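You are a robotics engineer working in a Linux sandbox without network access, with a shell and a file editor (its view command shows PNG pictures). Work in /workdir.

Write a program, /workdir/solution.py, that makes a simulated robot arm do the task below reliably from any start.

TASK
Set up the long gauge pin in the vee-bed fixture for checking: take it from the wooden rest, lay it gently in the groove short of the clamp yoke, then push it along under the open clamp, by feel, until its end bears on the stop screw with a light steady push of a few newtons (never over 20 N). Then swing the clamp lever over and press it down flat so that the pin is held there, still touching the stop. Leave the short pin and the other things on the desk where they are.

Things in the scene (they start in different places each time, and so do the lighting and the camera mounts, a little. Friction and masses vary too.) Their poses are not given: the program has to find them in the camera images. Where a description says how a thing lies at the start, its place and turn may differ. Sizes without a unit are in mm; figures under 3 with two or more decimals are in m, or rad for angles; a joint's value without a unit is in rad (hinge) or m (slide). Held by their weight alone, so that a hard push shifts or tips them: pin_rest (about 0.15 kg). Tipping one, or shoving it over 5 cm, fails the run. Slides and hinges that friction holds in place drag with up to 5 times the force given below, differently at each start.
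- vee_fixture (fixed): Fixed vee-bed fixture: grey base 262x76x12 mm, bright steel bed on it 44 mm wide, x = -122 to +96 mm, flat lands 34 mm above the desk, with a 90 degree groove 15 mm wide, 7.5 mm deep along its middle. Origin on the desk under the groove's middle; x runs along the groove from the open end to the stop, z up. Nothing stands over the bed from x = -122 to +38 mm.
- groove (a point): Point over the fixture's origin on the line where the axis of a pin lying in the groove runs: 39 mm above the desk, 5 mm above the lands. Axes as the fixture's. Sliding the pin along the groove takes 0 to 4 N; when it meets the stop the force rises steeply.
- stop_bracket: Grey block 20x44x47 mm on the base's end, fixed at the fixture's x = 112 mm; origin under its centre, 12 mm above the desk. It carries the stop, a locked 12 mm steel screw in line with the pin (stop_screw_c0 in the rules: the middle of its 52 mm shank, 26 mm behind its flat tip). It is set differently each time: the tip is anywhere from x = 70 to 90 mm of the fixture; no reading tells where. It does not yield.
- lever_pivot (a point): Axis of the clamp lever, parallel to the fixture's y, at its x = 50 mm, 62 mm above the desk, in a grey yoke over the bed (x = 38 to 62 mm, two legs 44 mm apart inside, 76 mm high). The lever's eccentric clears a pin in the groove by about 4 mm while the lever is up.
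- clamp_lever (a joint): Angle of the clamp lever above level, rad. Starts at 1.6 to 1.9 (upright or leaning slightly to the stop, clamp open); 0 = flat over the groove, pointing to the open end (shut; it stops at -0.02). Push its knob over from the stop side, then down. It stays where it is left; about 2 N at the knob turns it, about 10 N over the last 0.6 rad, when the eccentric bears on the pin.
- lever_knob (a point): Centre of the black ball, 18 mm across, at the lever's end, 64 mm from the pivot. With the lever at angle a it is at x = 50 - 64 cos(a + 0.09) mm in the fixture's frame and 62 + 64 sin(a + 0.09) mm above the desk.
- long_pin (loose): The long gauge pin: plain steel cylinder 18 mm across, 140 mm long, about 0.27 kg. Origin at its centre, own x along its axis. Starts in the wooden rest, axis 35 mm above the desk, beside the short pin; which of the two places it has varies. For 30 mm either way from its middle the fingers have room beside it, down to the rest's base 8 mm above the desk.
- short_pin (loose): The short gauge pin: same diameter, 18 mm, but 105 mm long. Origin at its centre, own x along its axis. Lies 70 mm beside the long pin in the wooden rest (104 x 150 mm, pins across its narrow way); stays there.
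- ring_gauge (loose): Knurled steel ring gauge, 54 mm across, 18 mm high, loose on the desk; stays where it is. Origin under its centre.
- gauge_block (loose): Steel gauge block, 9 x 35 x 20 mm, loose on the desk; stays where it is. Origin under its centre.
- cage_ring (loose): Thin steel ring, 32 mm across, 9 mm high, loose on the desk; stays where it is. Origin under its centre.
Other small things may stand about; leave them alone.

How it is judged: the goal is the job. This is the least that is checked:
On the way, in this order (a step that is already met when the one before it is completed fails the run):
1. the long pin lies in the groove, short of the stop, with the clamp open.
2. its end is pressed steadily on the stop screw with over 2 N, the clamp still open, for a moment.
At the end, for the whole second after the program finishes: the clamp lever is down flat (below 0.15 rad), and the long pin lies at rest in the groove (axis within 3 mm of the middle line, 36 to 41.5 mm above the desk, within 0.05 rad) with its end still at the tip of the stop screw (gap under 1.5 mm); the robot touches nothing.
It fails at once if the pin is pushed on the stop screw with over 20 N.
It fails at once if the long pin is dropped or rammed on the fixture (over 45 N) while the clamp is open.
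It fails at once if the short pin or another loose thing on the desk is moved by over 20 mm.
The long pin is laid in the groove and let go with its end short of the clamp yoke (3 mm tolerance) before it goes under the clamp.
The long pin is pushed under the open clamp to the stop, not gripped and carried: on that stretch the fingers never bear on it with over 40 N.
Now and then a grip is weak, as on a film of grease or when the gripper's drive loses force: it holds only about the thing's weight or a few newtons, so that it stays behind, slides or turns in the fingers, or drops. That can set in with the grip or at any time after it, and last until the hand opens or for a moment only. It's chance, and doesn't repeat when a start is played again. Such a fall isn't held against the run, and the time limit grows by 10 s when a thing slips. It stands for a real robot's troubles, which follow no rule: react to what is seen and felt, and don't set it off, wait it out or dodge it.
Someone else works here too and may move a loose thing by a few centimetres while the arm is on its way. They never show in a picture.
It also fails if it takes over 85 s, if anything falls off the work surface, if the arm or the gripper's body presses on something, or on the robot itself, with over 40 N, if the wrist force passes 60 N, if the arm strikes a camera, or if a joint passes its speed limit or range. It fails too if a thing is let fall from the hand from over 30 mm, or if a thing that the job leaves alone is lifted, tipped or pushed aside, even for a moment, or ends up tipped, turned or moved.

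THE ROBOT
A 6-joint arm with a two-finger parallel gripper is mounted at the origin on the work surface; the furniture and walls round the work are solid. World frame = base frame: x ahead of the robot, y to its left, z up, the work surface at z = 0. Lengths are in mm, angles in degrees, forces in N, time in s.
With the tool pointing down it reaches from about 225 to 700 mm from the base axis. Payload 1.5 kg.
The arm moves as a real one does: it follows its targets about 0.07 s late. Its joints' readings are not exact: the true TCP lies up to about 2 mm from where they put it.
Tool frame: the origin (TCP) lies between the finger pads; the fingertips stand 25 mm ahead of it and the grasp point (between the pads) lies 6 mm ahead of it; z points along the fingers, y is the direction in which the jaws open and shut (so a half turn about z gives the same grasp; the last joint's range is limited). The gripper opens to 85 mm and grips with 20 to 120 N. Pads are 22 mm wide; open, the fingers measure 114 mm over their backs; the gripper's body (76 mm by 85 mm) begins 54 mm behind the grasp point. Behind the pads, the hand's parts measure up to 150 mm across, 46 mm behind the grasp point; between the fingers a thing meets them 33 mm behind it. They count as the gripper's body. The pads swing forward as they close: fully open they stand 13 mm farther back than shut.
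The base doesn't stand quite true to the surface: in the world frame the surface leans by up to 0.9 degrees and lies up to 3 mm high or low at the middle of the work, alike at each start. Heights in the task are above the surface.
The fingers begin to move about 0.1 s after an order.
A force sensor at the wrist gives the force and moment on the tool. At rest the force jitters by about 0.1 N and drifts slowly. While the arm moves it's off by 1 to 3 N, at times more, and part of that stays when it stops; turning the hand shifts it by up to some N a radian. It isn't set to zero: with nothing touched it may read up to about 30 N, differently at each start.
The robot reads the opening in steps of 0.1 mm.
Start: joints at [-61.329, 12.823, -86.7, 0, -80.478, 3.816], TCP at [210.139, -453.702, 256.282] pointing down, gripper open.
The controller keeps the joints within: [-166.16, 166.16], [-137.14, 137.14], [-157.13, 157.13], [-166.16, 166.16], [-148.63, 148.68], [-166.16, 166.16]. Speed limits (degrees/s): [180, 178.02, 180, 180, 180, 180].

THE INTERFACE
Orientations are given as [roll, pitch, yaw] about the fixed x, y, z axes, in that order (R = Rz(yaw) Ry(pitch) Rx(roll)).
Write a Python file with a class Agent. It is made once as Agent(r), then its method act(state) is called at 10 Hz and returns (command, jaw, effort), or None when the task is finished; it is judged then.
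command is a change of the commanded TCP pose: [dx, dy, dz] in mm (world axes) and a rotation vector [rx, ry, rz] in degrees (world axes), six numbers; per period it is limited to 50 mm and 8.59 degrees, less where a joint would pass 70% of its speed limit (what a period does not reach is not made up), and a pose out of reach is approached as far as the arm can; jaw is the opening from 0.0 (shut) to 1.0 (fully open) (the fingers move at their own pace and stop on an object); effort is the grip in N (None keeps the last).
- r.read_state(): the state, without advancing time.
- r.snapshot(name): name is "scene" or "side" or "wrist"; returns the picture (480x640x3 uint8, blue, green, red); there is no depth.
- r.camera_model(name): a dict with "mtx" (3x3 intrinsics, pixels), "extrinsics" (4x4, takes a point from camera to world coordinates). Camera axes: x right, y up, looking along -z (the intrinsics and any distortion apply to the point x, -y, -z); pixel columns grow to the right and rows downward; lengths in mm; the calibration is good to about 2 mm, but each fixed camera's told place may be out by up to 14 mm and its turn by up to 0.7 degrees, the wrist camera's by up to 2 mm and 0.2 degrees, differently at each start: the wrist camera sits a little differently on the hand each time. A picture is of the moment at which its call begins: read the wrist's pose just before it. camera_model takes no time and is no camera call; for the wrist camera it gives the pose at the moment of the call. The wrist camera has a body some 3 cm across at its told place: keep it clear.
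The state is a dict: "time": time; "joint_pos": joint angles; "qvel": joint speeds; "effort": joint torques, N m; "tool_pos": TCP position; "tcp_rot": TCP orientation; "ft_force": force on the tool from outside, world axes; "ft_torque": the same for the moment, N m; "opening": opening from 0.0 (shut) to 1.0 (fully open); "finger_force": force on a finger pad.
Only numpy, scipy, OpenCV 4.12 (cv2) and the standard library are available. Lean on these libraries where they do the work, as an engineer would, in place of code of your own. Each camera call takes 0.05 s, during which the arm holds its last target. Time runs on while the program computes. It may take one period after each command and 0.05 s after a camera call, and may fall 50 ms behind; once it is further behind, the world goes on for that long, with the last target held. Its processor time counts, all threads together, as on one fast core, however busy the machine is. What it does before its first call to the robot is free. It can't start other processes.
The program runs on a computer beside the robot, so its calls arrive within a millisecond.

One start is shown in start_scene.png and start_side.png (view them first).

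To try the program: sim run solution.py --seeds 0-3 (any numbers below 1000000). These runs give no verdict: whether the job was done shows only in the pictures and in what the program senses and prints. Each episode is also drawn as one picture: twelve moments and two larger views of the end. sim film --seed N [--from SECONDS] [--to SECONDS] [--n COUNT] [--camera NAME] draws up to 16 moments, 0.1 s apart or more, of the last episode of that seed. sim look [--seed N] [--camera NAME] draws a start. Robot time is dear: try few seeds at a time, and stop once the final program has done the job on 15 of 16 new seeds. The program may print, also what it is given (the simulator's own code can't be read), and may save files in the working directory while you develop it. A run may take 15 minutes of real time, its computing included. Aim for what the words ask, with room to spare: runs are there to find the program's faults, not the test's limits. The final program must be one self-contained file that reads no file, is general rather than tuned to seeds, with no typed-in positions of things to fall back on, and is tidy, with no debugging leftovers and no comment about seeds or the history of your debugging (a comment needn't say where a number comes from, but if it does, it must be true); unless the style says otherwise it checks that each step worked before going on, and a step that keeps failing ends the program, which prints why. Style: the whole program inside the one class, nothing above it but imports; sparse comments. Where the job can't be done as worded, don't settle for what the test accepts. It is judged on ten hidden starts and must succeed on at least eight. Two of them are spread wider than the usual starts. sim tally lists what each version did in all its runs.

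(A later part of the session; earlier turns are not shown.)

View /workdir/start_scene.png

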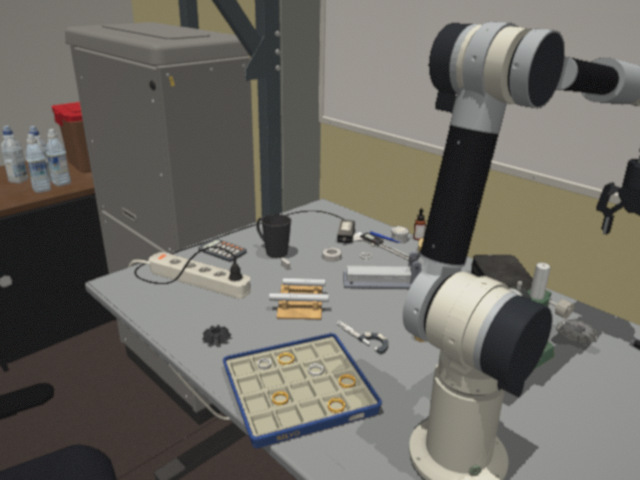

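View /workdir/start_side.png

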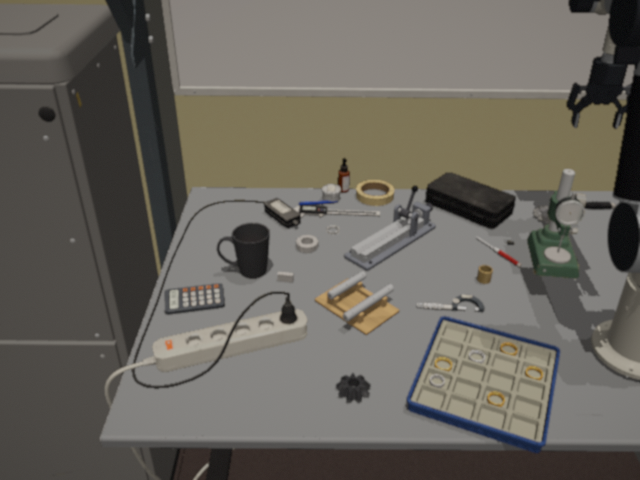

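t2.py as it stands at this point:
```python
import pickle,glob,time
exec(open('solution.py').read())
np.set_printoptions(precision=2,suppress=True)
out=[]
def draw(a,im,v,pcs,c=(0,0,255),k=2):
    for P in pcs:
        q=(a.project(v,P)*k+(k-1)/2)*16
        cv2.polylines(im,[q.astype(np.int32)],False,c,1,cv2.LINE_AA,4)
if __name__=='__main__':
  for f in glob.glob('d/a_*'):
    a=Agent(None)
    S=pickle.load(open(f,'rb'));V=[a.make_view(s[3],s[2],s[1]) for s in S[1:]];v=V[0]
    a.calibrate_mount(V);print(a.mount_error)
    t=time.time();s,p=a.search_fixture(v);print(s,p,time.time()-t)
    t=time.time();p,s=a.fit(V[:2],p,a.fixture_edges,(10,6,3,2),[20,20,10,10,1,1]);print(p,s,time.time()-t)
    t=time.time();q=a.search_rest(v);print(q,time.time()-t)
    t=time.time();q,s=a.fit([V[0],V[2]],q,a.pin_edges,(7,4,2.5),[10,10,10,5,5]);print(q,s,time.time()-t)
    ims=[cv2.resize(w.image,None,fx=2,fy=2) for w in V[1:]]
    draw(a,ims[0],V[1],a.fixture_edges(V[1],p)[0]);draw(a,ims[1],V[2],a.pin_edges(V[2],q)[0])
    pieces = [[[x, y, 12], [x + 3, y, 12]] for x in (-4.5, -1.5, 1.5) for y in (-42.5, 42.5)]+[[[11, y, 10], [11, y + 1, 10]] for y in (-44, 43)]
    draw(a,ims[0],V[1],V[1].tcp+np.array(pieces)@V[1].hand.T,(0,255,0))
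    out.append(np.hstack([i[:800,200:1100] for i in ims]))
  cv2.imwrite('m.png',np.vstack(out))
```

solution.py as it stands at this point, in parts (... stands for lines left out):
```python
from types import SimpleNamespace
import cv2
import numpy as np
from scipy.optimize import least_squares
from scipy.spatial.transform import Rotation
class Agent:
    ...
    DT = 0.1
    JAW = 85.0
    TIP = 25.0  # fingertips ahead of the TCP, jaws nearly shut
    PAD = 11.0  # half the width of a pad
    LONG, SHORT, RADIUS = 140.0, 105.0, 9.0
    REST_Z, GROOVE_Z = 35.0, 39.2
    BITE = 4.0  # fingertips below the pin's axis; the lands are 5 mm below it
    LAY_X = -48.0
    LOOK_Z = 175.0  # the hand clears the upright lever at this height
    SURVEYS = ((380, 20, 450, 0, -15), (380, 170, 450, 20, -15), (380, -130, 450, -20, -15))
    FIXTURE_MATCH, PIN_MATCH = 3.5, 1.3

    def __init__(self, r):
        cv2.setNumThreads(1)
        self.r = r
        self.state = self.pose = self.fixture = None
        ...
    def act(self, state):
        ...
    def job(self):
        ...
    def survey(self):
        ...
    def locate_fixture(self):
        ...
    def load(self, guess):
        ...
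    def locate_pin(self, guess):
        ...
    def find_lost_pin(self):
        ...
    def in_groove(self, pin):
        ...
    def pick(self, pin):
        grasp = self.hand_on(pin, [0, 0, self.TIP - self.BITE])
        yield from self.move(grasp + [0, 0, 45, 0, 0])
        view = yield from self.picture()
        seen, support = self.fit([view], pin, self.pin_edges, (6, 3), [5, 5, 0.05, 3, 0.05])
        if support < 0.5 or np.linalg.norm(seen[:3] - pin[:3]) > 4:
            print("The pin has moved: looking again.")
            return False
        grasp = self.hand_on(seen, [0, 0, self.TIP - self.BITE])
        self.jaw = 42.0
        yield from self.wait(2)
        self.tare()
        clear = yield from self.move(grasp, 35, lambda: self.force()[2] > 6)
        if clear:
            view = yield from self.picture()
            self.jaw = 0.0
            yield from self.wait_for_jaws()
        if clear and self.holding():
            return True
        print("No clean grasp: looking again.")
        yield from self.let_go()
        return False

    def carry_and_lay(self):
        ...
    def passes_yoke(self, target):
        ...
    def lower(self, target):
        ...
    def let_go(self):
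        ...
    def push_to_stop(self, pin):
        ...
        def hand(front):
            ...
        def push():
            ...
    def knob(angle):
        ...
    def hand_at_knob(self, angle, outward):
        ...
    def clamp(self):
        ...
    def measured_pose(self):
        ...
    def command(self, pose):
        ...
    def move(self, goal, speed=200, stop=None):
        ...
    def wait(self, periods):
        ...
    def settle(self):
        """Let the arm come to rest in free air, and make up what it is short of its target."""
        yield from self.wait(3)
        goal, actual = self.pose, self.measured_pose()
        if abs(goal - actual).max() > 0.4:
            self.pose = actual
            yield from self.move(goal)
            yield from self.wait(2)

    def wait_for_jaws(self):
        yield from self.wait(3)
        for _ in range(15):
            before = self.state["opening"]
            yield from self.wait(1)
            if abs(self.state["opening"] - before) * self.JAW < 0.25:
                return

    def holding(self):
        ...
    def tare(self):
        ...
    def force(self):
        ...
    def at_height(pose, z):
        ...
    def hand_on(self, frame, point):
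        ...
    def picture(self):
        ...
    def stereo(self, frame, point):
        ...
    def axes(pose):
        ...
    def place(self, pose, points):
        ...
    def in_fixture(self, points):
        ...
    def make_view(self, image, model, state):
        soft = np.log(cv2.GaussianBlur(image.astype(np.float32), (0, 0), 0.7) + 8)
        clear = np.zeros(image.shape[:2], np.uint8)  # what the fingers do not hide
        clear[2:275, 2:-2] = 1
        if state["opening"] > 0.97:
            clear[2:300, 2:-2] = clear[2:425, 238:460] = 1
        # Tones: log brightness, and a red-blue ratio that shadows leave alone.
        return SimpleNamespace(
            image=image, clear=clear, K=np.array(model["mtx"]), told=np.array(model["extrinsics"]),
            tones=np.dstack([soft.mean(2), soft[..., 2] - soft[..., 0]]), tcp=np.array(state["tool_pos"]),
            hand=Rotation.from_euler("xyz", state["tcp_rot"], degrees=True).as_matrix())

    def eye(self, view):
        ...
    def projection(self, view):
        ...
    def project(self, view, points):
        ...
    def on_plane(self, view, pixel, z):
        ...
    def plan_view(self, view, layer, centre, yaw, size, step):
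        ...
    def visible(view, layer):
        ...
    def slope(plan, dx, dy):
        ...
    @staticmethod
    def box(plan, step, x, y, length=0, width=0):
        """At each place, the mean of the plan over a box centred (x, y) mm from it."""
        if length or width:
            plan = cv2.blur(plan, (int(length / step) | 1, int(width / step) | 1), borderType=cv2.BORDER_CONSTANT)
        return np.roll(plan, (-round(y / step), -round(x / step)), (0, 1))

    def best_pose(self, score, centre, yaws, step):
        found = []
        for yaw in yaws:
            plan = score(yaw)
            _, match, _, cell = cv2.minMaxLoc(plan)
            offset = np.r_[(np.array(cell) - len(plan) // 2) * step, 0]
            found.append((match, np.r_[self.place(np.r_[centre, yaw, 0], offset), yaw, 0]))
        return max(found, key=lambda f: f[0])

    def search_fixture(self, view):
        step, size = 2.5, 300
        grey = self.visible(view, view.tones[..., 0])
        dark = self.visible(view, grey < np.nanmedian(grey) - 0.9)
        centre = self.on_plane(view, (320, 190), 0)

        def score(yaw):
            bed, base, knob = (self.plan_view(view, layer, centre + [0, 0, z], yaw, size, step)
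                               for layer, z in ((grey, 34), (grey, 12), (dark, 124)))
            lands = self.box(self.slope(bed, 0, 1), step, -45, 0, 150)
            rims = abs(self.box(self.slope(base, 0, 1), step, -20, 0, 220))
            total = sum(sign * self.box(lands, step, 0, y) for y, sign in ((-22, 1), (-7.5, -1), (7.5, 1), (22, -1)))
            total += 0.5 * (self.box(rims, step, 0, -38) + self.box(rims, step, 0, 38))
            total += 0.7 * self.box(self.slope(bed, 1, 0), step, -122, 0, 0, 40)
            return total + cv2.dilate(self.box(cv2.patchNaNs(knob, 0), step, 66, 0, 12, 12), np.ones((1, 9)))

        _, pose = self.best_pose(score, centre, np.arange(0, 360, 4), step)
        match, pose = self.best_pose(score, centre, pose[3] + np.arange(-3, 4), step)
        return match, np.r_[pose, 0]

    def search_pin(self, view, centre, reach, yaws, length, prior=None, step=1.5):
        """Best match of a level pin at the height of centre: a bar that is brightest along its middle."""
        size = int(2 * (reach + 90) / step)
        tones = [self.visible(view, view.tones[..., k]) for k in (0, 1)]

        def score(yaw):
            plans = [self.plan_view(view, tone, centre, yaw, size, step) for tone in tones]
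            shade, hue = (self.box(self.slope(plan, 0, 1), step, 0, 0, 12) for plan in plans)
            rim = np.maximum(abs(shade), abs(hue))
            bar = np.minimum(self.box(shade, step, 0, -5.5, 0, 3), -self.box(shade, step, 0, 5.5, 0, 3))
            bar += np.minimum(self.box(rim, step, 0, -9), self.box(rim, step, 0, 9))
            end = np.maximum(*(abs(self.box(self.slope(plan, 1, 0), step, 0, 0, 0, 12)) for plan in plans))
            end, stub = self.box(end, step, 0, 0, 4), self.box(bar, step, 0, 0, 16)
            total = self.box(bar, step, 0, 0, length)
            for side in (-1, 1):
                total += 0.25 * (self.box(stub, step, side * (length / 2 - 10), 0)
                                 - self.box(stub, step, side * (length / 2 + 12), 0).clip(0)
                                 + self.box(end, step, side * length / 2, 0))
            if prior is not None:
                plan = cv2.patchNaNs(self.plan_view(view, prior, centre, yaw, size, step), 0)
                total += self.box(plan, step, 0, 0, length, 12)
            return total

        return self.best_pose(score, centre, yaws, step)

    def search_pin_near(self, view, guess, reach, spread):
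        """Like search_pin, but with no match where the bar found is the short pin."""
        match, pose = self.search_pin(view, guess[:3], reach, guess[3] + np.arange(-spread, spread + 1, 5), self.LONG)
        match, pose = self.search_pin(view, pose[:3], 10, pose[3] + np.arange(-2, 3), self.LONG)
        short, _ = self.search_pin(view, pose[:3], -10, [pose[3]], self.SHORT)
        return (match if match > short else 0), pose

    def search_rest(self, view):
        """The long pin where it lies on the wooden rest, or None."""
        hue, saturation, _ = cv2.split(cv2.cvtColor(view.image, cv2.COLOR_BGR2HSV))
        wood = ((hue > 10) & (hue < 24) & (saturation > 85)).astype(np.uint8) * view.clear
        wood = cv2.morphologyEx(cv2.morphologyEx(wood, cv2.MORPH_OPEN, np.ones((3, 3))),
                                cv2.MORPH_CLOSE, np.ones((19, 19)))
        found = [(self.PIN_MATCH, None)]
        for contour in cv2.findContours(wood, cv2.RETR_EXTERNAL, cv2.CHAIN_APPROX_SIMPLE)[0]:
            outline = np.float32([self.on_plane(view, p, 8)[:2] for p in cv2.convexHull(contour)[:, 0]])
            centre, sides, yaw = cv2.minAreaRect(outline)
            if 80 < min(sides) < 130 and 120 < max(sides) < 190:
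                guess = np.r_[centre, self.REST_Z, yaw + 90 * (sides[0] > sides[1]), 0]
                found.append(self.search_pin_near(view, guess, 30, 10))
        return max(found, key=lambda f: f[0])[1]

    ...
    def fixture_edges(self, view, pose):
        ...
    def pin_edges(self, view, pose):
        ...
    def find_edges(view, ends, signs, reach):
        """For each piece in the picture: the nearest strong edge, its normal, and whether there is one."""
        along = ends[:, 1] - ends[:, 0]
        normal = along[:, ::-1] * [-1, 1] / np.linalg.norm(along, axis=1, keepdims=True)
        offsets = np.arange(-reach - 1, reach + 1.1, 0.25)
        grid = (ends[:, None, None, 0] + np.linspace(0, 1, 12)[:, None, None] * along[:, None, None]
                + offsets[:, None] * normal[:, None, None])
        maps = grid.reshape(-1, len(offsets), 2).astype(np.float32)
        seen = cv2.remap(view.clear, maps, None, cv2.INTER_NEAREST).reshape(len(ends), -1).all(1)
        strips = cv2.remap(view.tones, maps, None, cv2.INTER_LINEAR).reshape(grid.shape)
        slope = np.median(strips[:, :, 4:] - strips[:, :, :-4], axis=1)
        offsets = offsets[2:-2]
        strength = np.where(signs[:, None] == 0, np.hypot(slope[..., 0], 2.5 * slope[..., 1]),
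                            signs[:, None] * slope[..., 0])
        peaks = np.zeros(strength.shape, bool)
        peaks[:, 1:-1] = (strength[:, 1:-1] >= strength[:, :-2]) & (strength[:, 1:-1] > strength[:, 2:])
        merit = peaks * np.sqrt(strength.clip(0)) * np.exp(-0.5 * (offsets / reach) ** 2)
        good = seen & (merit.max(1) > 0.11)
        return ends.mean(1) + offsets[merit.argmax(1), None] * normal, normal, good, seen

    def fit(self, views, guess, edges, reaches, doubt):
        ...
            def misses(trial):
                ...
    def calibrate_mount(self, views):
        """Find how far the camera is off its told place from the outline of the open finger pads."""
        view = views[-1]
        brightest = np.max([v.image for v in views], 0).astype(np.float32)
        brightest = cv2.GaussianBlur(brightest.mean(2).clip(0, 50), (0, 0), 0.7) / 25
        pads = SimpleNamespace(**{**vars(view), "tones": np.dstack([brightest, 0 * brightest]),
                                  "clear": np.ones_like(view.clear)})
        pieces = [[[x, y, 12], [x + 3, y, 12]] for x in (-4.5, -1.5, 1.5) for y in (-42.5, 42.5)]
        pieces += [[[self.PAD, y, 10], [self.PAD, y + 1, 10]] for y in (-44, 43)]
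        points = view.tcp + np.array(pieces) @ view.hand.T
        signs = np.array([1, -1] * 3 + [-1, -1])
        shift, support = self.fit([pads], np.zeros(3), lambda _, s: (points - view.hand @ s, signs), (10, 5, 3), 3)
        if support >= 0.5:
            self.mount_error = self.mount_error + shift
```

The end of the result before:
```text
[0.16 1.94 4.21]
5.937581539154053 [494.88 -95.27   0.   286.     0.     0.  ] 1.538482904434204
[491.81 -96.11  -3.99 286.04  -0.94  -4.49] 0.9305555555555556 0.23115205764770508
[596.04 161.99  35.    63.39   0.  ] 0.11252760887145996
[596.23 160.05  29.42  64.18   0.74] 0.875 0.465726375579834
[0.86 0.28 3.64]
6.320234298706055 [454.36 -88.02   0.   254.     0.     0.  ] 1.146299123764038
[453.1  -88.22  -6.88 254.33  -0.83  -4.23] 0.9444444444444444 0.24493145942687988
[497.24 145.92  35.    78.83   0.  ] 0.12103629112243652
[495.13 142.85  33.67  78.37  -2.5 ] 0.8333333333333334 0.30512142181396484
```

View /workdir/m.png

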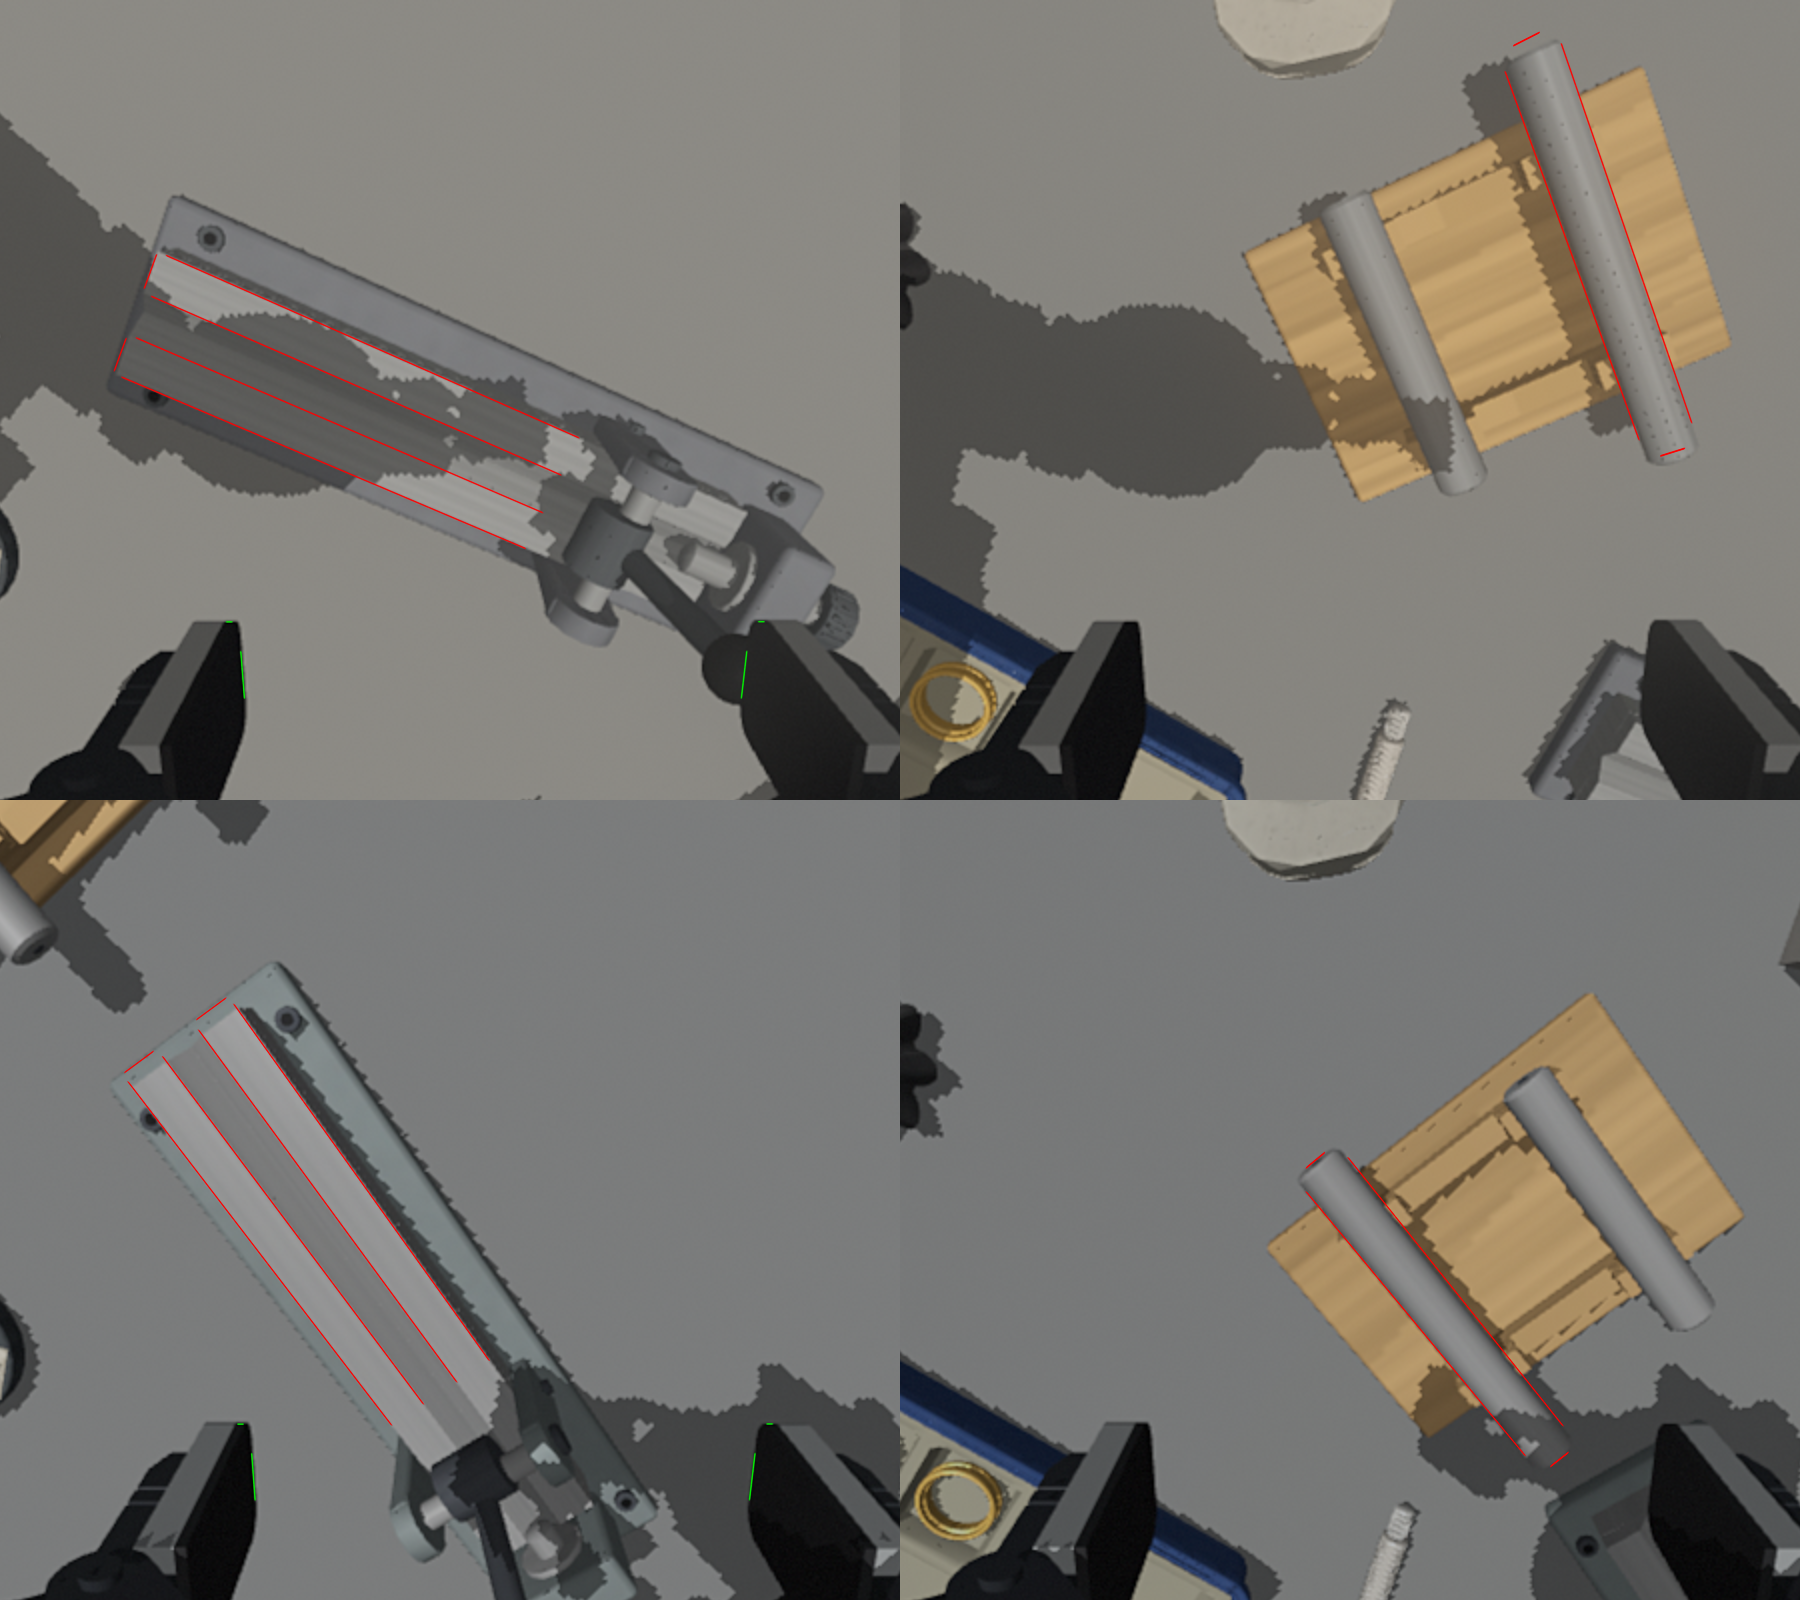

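```bash
cd /workdir; python3 - <<'E'
s=open('solution.py').read()
s=s.replace('''        strips = cv2.remap(view.tones, maps, None, cv2.INTER_LINEAR).reshape(grid.shape)
        slope = np.median(strips[:, :, 4:] - strips[:, :, :-4], axis=1)
        offsets = offsets[2:-2]
        strength = np.where(signs[:, None] == 0, np.hypot(slope[..., 0], 2.5 * slope[..., 1]),
                            signs[:, None] * slope[..., 0])
''','''        strips = cv2.remap(view.soft, maps, None, cv2.INTER_LINEAR).reshape(*grid.shape[:3], 3)
        strips /= strips.mean(2, keepdims=True)
        slope = np.median(strips[:, :, 4:] - strips[:, :, :-4], axis=1)
        shade, hue, offsets = slope.mean(2), slope[..., 2] - slope[..., 0], offsets[2:-2]
        strength = np.where(signs[:, None] == 0, np.hypot(shade, 2.5 * hue), signs[:, None] * shade)
''')
s=s.replace('''soft = np.log(cv2.GaussianBlur(image.astype(np.float32), (0, 0), 0.7) + 8)
''','''soft = cv2.GaussianBlur(image.astype(np.float32), (0, 0), 0.7) + 8
        logs = np.log(soft)
''').replace("image=image, clear=clear,","image=image, soft=soft, clear=clear,").replace("soft.mean(2), soft[..., 2] - soft[..., 0]","logs.mean(2), logs[..., 2] - logs[..., 0]")
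s=s.replace('''        brightest = np.max([v.image for v in views], 0).astype(np.float32)
        brightest = cv2.GaussianBlur(brightest.mean(2).clip(0, 50), (0, 0), 0.7) / 25
        pads = SimpleNamespace(**{**vars(view), "tones": np.dstack([brightest, 0 * brightest]),
                                  "clear": np.ones_like(view.clear)})
''','''        pads = SimpleNamespace(**vars(view))
        pads.soft, pads.clear = np.max([v.soft for v in views], 0), np.ones_like(view.clear)
''')
open('solution.py','w').write(s)
E
cat > x1.py <<'E'

import pickle
np.set_printoptions(precision=2,suppress=True,linewidth=160)
class Agent(Agent):
    shots=[]
    def make_view(s,i,m,st):
        s.shots.append((i,m,st)); return super().make_view(i,m,st)
    def touch(s,frame,pt):
        s.jaw=0
        t=s.hand_on(frame,np.array(pt)+[0,0,25])
        yield from s.move(t+[0,0,11,0,0]); yield from s.settle(); s.tare()
        L=[]
        while s.force()[2]<4 and s.pose[2]>t[2]-10:
            yield s.command(s.pose-[0,0,.3,0,0]); L.append((s.pose[2]-t[2],s.state['tool_pos'][2]-t[2],s.force()[2]))
        for i in range(3):
            yield from s.wait(1); L.append((s.pose[2]-t[2],s.state['tool_pos'][2]-t[2],s.force()[2]))
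        print(np.array(L[-9:]).T, 'opening',s.state['opening'])
        p=s.state['tool_pos'].copy()
        yield from s.move(s.pose+[0,0,20,0,0])
        return p
    def job(s):
        s.shots=[]
        s.pose=s.measured_pose()
        pin=yield from s.survey()
        print(s.state['time'],s.fixture,pin)
        yield from s.locate_fixture()
        print(s.state['time'],s.fixture,s.mount_error)
        a=yield from s.touch(s.fixture,[-50,15,34])
        pin=yield from s.locate_pin(pin)
        print(s.state['time'],pin)
        b=yield from s.touch(pin,[0,0,9])
        pickle.dump((s.shots,a,b),open('d/b_%d.pkl'%int(s.r.camera_model('side')['extrinsics'][0,3]*100),'wb'))
E
cat solution.py x1.py > dev.py; sim run dev.py --seeds 3-6
```

```text
seed 3: stopped at 13.69 s: the program stopped with an error, or used up its computing time (13.69 s, 0.24 s of it while the program computed)
  peaks (forces smoothed over 0.04 s; joint_speed as a share of its limit): {'wrist_N': 6.45, 'joint_speed': 0.47}
  printed:
    /workdir/dev.py:528: RuntimeWarning: invalid value encountered in divide
      strips /= strips.mean(2, keepdims=True)
    Traceback (most recent call last):
      File "/workdir/dev.py", line 41, in act
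        return next(self.steps, None)
      File "/workdir/dev.py", line 598, in job
        b=yield from s.touch(pin,[0,0,9])
          ^^^^^^^^^^^^^^^^^^^^^^^^^^^^^^^
      File "/workdir/dev.py", line 577, in touch
        t=s.hand_on(frame,np.array(pt)+[0,0,25])
      File "/workdir/dev.py", line 332, in hand_on
        bearing = np.degrees(np.arctan2(frame[1], frame[0]))
                                        ~~~~~^^^
    TypeError: 'NoneType' object is not subscriptable
    2.5 [471.59 -76.23   0.   272.     0.     0.  ] [538.35 173.5   35.    69.15   0.  ]
    5.4417 [469.37 -72.94  -1.3  272.12  -0.05  -0.27] [-0.74  0.47  4.3 ]
    [[ 4.4   4.1   3.8   3.5   3.2   2.9   2.9   2.9   2.9 ]
     [ 3.02  2.79  2.54  2.27  1.74  1.72  1.72  1.72  1.72]
     [-0.1   0.08  0.25  0.41  2.67  4.87  5.78  6.16  6.05]] opening 0.0
    13.6417 None
seed 4: stopped at 14.82 s: the program stopped with an error, or used up its computing time (14.82 s, 0.28 s of it while the program computed)
  peaks (forces smoothed over 0.04 s; joint_speed as a share of its limit): {'wrist_N': 10.63, 'joint_speed': 0.44}
  printed:
    Traceback (most recent call last):
      File "/workdir/dev.py", line 41, in act
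        return next(self.steps, None)
      File "/workdir/dev.py", line 598, in job
        b=yield from s.touch(pin,[0,0,9])
          ^^^^^^^^^^^^^^^^^^^^^^^^^^^^^^^
      File "/workdir/dev.py", line 577, in touch
        t=s.hand_on(frame,np.array(pt)+[0,0,25])
      File "/workdir/dev.py", line 332, in hand_on
        bearing = np.degrees(np.arctan2(frame[1], frame[0]))
                                        ~~~~~^^^
    TypeError: 'NoneType' object is not subscriptable
    2.5 [599.99 -89.73   0.   254.     0.     0.  ] [481.   326.83  35.    86.53   0.  ]
    5.675 [598.85 -90.14   0.2  253.62   0.15   0.33] [-1.04  0.53  1.93]
    [[ 2.9   2.6   2.3   2.    1.7   1.4   1.4   1.4   1.4 ]
     [ 1.57  1.28  0.97  0.92  0.91  0.85  0.86  0.86  0.86]
     [ 0.02  0.01  0.07  2.23  2.34  9.65 10.1  10.11 10.04]] opening -0.0
    14.775 None
seed 5: ran (6.51 s, 0.26 s of it while the program computed)
  peaks (forces smoothed over 0.04 s; joint_speed as a share of its limit): {'wrist_N': 2.32, 'joint_speed': 0.43}
  printed:
    Giving up at 5.2 s: the fixture or the long pin in its rest is not in sight
seed 6: stopped at 14.09 s: the program stopped with an error, or used up its computing time (14.09 s, 0.24 s of it while the program computed)
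  peaks (forces smoothed over 0.04 s; joint_speed as a share of its limit): {'wrist_N': 11.69, 'joint_speed': 0.48}
  printed:
    Traceback (most recent call last):
      File "/workdir/dev.py", line 41, in act
        return next(self.steps, None)
      File "/workdir/dev.py", line 598, in job
        b=yield from s.touch(pin,[0,0,9])
          ^^^^^^^^^^^^^^^^^^^^^^^^^^^^^^^
      File "/workdir/dev.py", line 577, in touch
        t=s.hand_on(frame,np.array(pt)+[0,0,25])
      File "/workdir/dev.py", line 332, in hand_on
        bearing = np.degrees(np.arctan2(frame[1], frame[0]))
                                        ~~~~~^^^
    TypeError: 'NoneType' object is not subscriptable
    2.5 [588.47  -0.58   0.   266.     0.     0.  ] [416.6  240.29  35.   105.04   0.  ]
    5.5417 [587.66  -3.3   -0.54 266.09  -0.12   0.28] [-0.7  -0.05  4.95]
    [[ 2.6   2.3   2.    1.7   1.4   1.1   1.1   1.1   1.1 ]
     [ 1.45  1.15  0.91  0.88  0.88  0.83  0.84  0.85  0.84]
     [-0.22  0.18  1.71  2.68  3.7  11.09 11.19 11.23 11.24]] opening -0.0
    14.0417 None
seed 3 drawn, picture: /workdir/pics/film_7_3.png
seed 4 drawn, picture: /workdir/pics/film_7_4.png
seed 5 drawn, picture: /workdir/pics/film_7_5.png
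seed 6 drawn, picture: /workdir/pics/film_7_6.png
4 run
```

```bash
cd /workdir; python3 - <<'E'
s=open('solution.py').read()
s=s.replace('''        yield from self.wait(3)
        goal, actual = self.pose, self.measured_pose()
        if abs(goal - actual).max() > 0.4:
            self.pose = actual
            yield from self.move(goal)
            yield from self.wait(2)
''','''        yield from self.wait(2)
        for _ in range(10):
            before = self.measured_pose()
            yield from self.wait(1)
            if abs(self.measured_pose() - before).max() < 0.06:
                break
        goal, actual = self.pose, self.measured_pose()
        if abs(goal - actual).max() > 0.5:
            self.pose = actual
            yield from self.move(goal)
            yield from self.wait(2)
''')
s=s.replace("cv2.remap(view.soft, maps, None, cv2.INTER_LINEAR).reshape(*grid.shape[:3], 3)\n","cv2.remap(view.soft, maps, None, cv2.INTER_LINEAR, borderMode=cv2.BORDER_REPLICATE)\n        strips = strips.reshape(*grid.shape[:3], 3)\n")
open('solution.py','w').write(s)
s=open('x1.py').read()
s=s.replace("s.shots.append((i,m,st)); return","s.shots.append((i,m,st)); return")
s=s.replace('''        pin=yield from s.survey()
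''','''        try: yield from s.job2()
        finally: pickle.dump(s.shots,open('d/b_%d.pkl'%int(s.r.camera_model('side')['extrinsics'][0,3]*100),'wb'))
    def job2(s):
        pin=yield from s.survey()
''')
s=s[:s.index("        a=yield from s.touch")]+'''        p=yield from s.locate_pin(pin)
        print(s.state['time'],p)
'''
open('x1.py','w').write(s)
E
cat solution.py x1.py > dev.py; sim run dev.py --seeds 4-5; python3 -c "
import cv2,numpy as np,pickle,glob
I=[s[0] for f in sorted(glob.glob('d/b_*')) for s in pickle.load(open(f,'rb'))];print(glob.glob('d/b_*'),len(I))
I+=[I[0]*0]*(-len(I)%3)
cv2.imwrite('m.png',np.vstack([np.hstack(I[k:k+3]) for k in range(0,len(I),3)]))"
```

View /workdir/m.png

```text
seed 4: ran (10.12 s, 0.17 s of it while the program computed)
  peaks (forces smoothed over 0.04 s; joint_speed as a share of its limit): {'wrist_N': 2.32, 'joint_speed': 0.44}
  printed:
    2.5 [599.99 -89.73   0.   254.     0.     0.  ] [481.   326.83  35.    86.53   0.  ]
    5.5667 [598.85 -90.14   0.16 253.59   0.16   0.34] [-1.04  0.53  1.93]
    8.7667 None
seed 5: ran (6.47 s, 0.22 s of it while the program computed)
  peaks (forces smoothed over 0.04 s; joint_speed as a share of its limit): {'wrist_N': 2.32, 'joint_speed': 0.43}
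  printed:
    Giving up at 5.1 s: the fixture or the long pin in its rest is not in sight
seed 4 drawn, picture: /workdir/pics/film_9_4.png
seed 5 drawn, picture: /workdir/pics/film_9_5.png
2 run
['d/b_9469.pkl', 'd/b_7672.pkl'] 8
```

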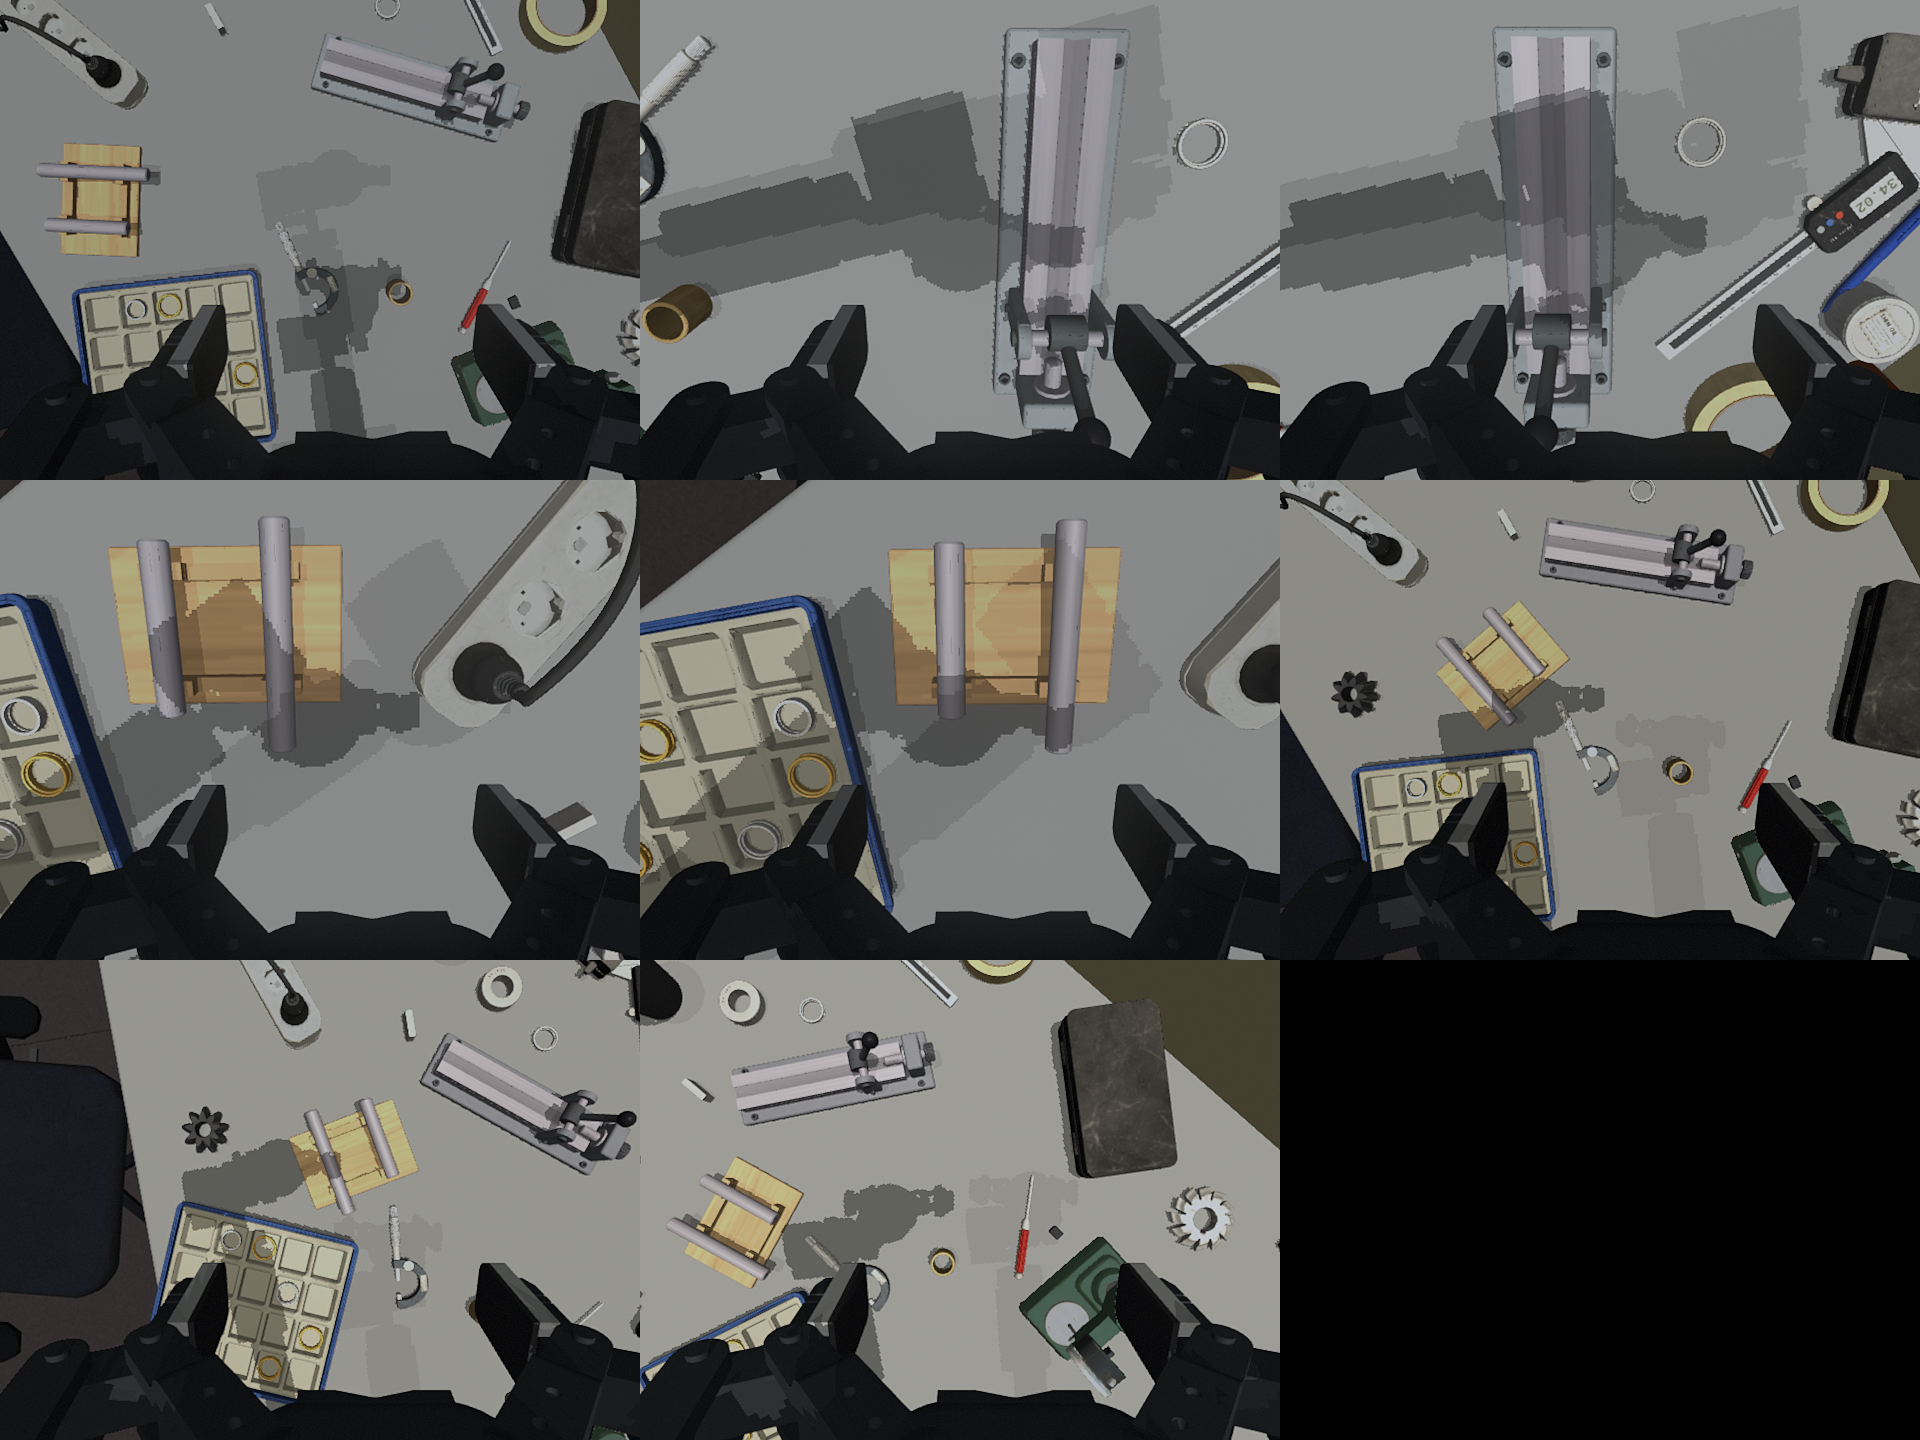

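```bash
cd /workdir; python3 - <<'E'
s=open('solution.py').read()
s=s.replace("    def best_pose(self, score, centre, yaws, step):","    def best_pose(self, score, centre, reach, yaws, step):")
s=s.replace('''            _, match, _, cell = cv2.minMaxLoc(plan)
''','''            near = cv2.circle(np.zeros(plan.shape, np.uint8), (len(plan) // 2,) * 2, int(reach / step), 1, -1)
            _, match, _, cell = cv2.minMaxLoc(plan, near)
''')
s=s.replace("best_pose(score, centre, np.arange","best_pose(score, centre, 330, np.arange").replace("best_pose(score, centre, pose[3]","best_pose(score, centre, 330, pose[3]").replace("best_pose(score, centre, yaws, step)","best_pose(score, centre, reach, yaws, step)")
s=s.replace("step, size = 2.5, 300","step, size = 2.5, 340")
s=s.replace("pose[:3], -10, [pose[3]]","pose[:3], 22, [pose[3]]").replace("search_pin_near(view, guess, 30, 10)","search_pin_near(view, guess, 60, 10)")
s=s.replace("((380, 20, 450, 0, -15), (380, 170, 450, 20, -15), (380, -130, 450, -20, -15))","((405, 40, 450, 0, -15), (380, 190, 450, 25, -15), (400, -130, 450, -20, -15))")
open('solution.py','w').write(s)
E
cat > t3.py <<'E'
from t2 import *
class A(Agent):
    def search_pin(s,*a,**k):
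        r=super().search_pin(*a,**k);print('   ',a[4],round(r[0],2),r[1]);return r
a=A(None)
V=[a.make_view(*s) for s in pickle.load(open('d/b_9469.pkl','rb'))]
W=[a.make_view(*s) for s in pickle.load(open('d/b_7672.pkl','rb'))]
if len(W)>len(V):V,W=W,V
for w in W: print(a.search_fixture(w),a.search_rest(w))
a.calibrate_mount(V[:3]);f=a.search_fixture(V[0])[1];a.fixture,_=a.fit(V[1:3],f,a.fixture_edges,(10,6,3,2),[20,20,10,10,1,1]);print(a.fixture,_)
g=a.search_rest(V[0])
def st(*_):
    return V[3:5]
    yield
a.stereo=st
try: next(a.locate_pin(g))
except StopIteration as e: print(e.value)
E
python3 t3.py
```

```text
    140.0 2.43 [445.12 191.05  35.    40.84   0.  ]
    140.0 2.69 [445.12 191.05  35.    39.84   0.  ]
    105.0 2.36 [458.95 202.58  35.    39.84   0.  ]
(6.539297103881836, array([606.27, -22.55,   0.  , 261.  ,   0.  ,   0.  ])) [445.12 191.05  35.    39.84   0.  ]
    140.0 2.67 [442.13 191.09  35.    40.99   0.  ]
    140.0 2.67 [442.13 191.09  35.    40.99   0.  ]
    105.0 2.25 [453.46 200.93  35.    40.99   0.  ]
(6.616282939910889, array([601.52, -23.24,   0.  , 261.  ,   0.  ,   0.  ])) [442.13 191.09  35.    40.99   0.  ]
    140.0 2.05 [511.41 155.13  35.    41.1    0.  ]
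    140.0 2.05 [511.41 155.13  35.    41.1    0.  ]
    105.0 2.85 [498.97 144.28  35.    41.1    0.  ]
(6.250218391418457, array([609.8 , -20.53,   0.  , 261.  ,   0.  ,   0.  ])) None
[598.87 -90.14   0.24 253.6    0.11   0.36] 0.9722222222222222
    140.0 2.47 [480.4  325.18  35.    87.53   0.  ]
    140.0 2.95 [480.4  325.18  35.    86.53   0.  ]
    105.0 2.55 [479.4  308.71  35.    86.53   0.  ]
    140.0 2.61 [480.04 319.19  35.    86.53   0.  ]
    140.0 2.61 [480.04 319.19  35.    86.53   0.  ]
    105.0 2.21 [481.04 335.66  35.    86.53   0.  ]
    140.0 2.41 [478.45 317.78  35.    86.53   0.  ]
    140.0 2.41 [478.45 317.78  35.    86.53   0.  ]
    105.0 2.28 [479.36 332.75  35.    86.53   0.  ]
[479.48 318.07  30.16  86.98   0.01]
```

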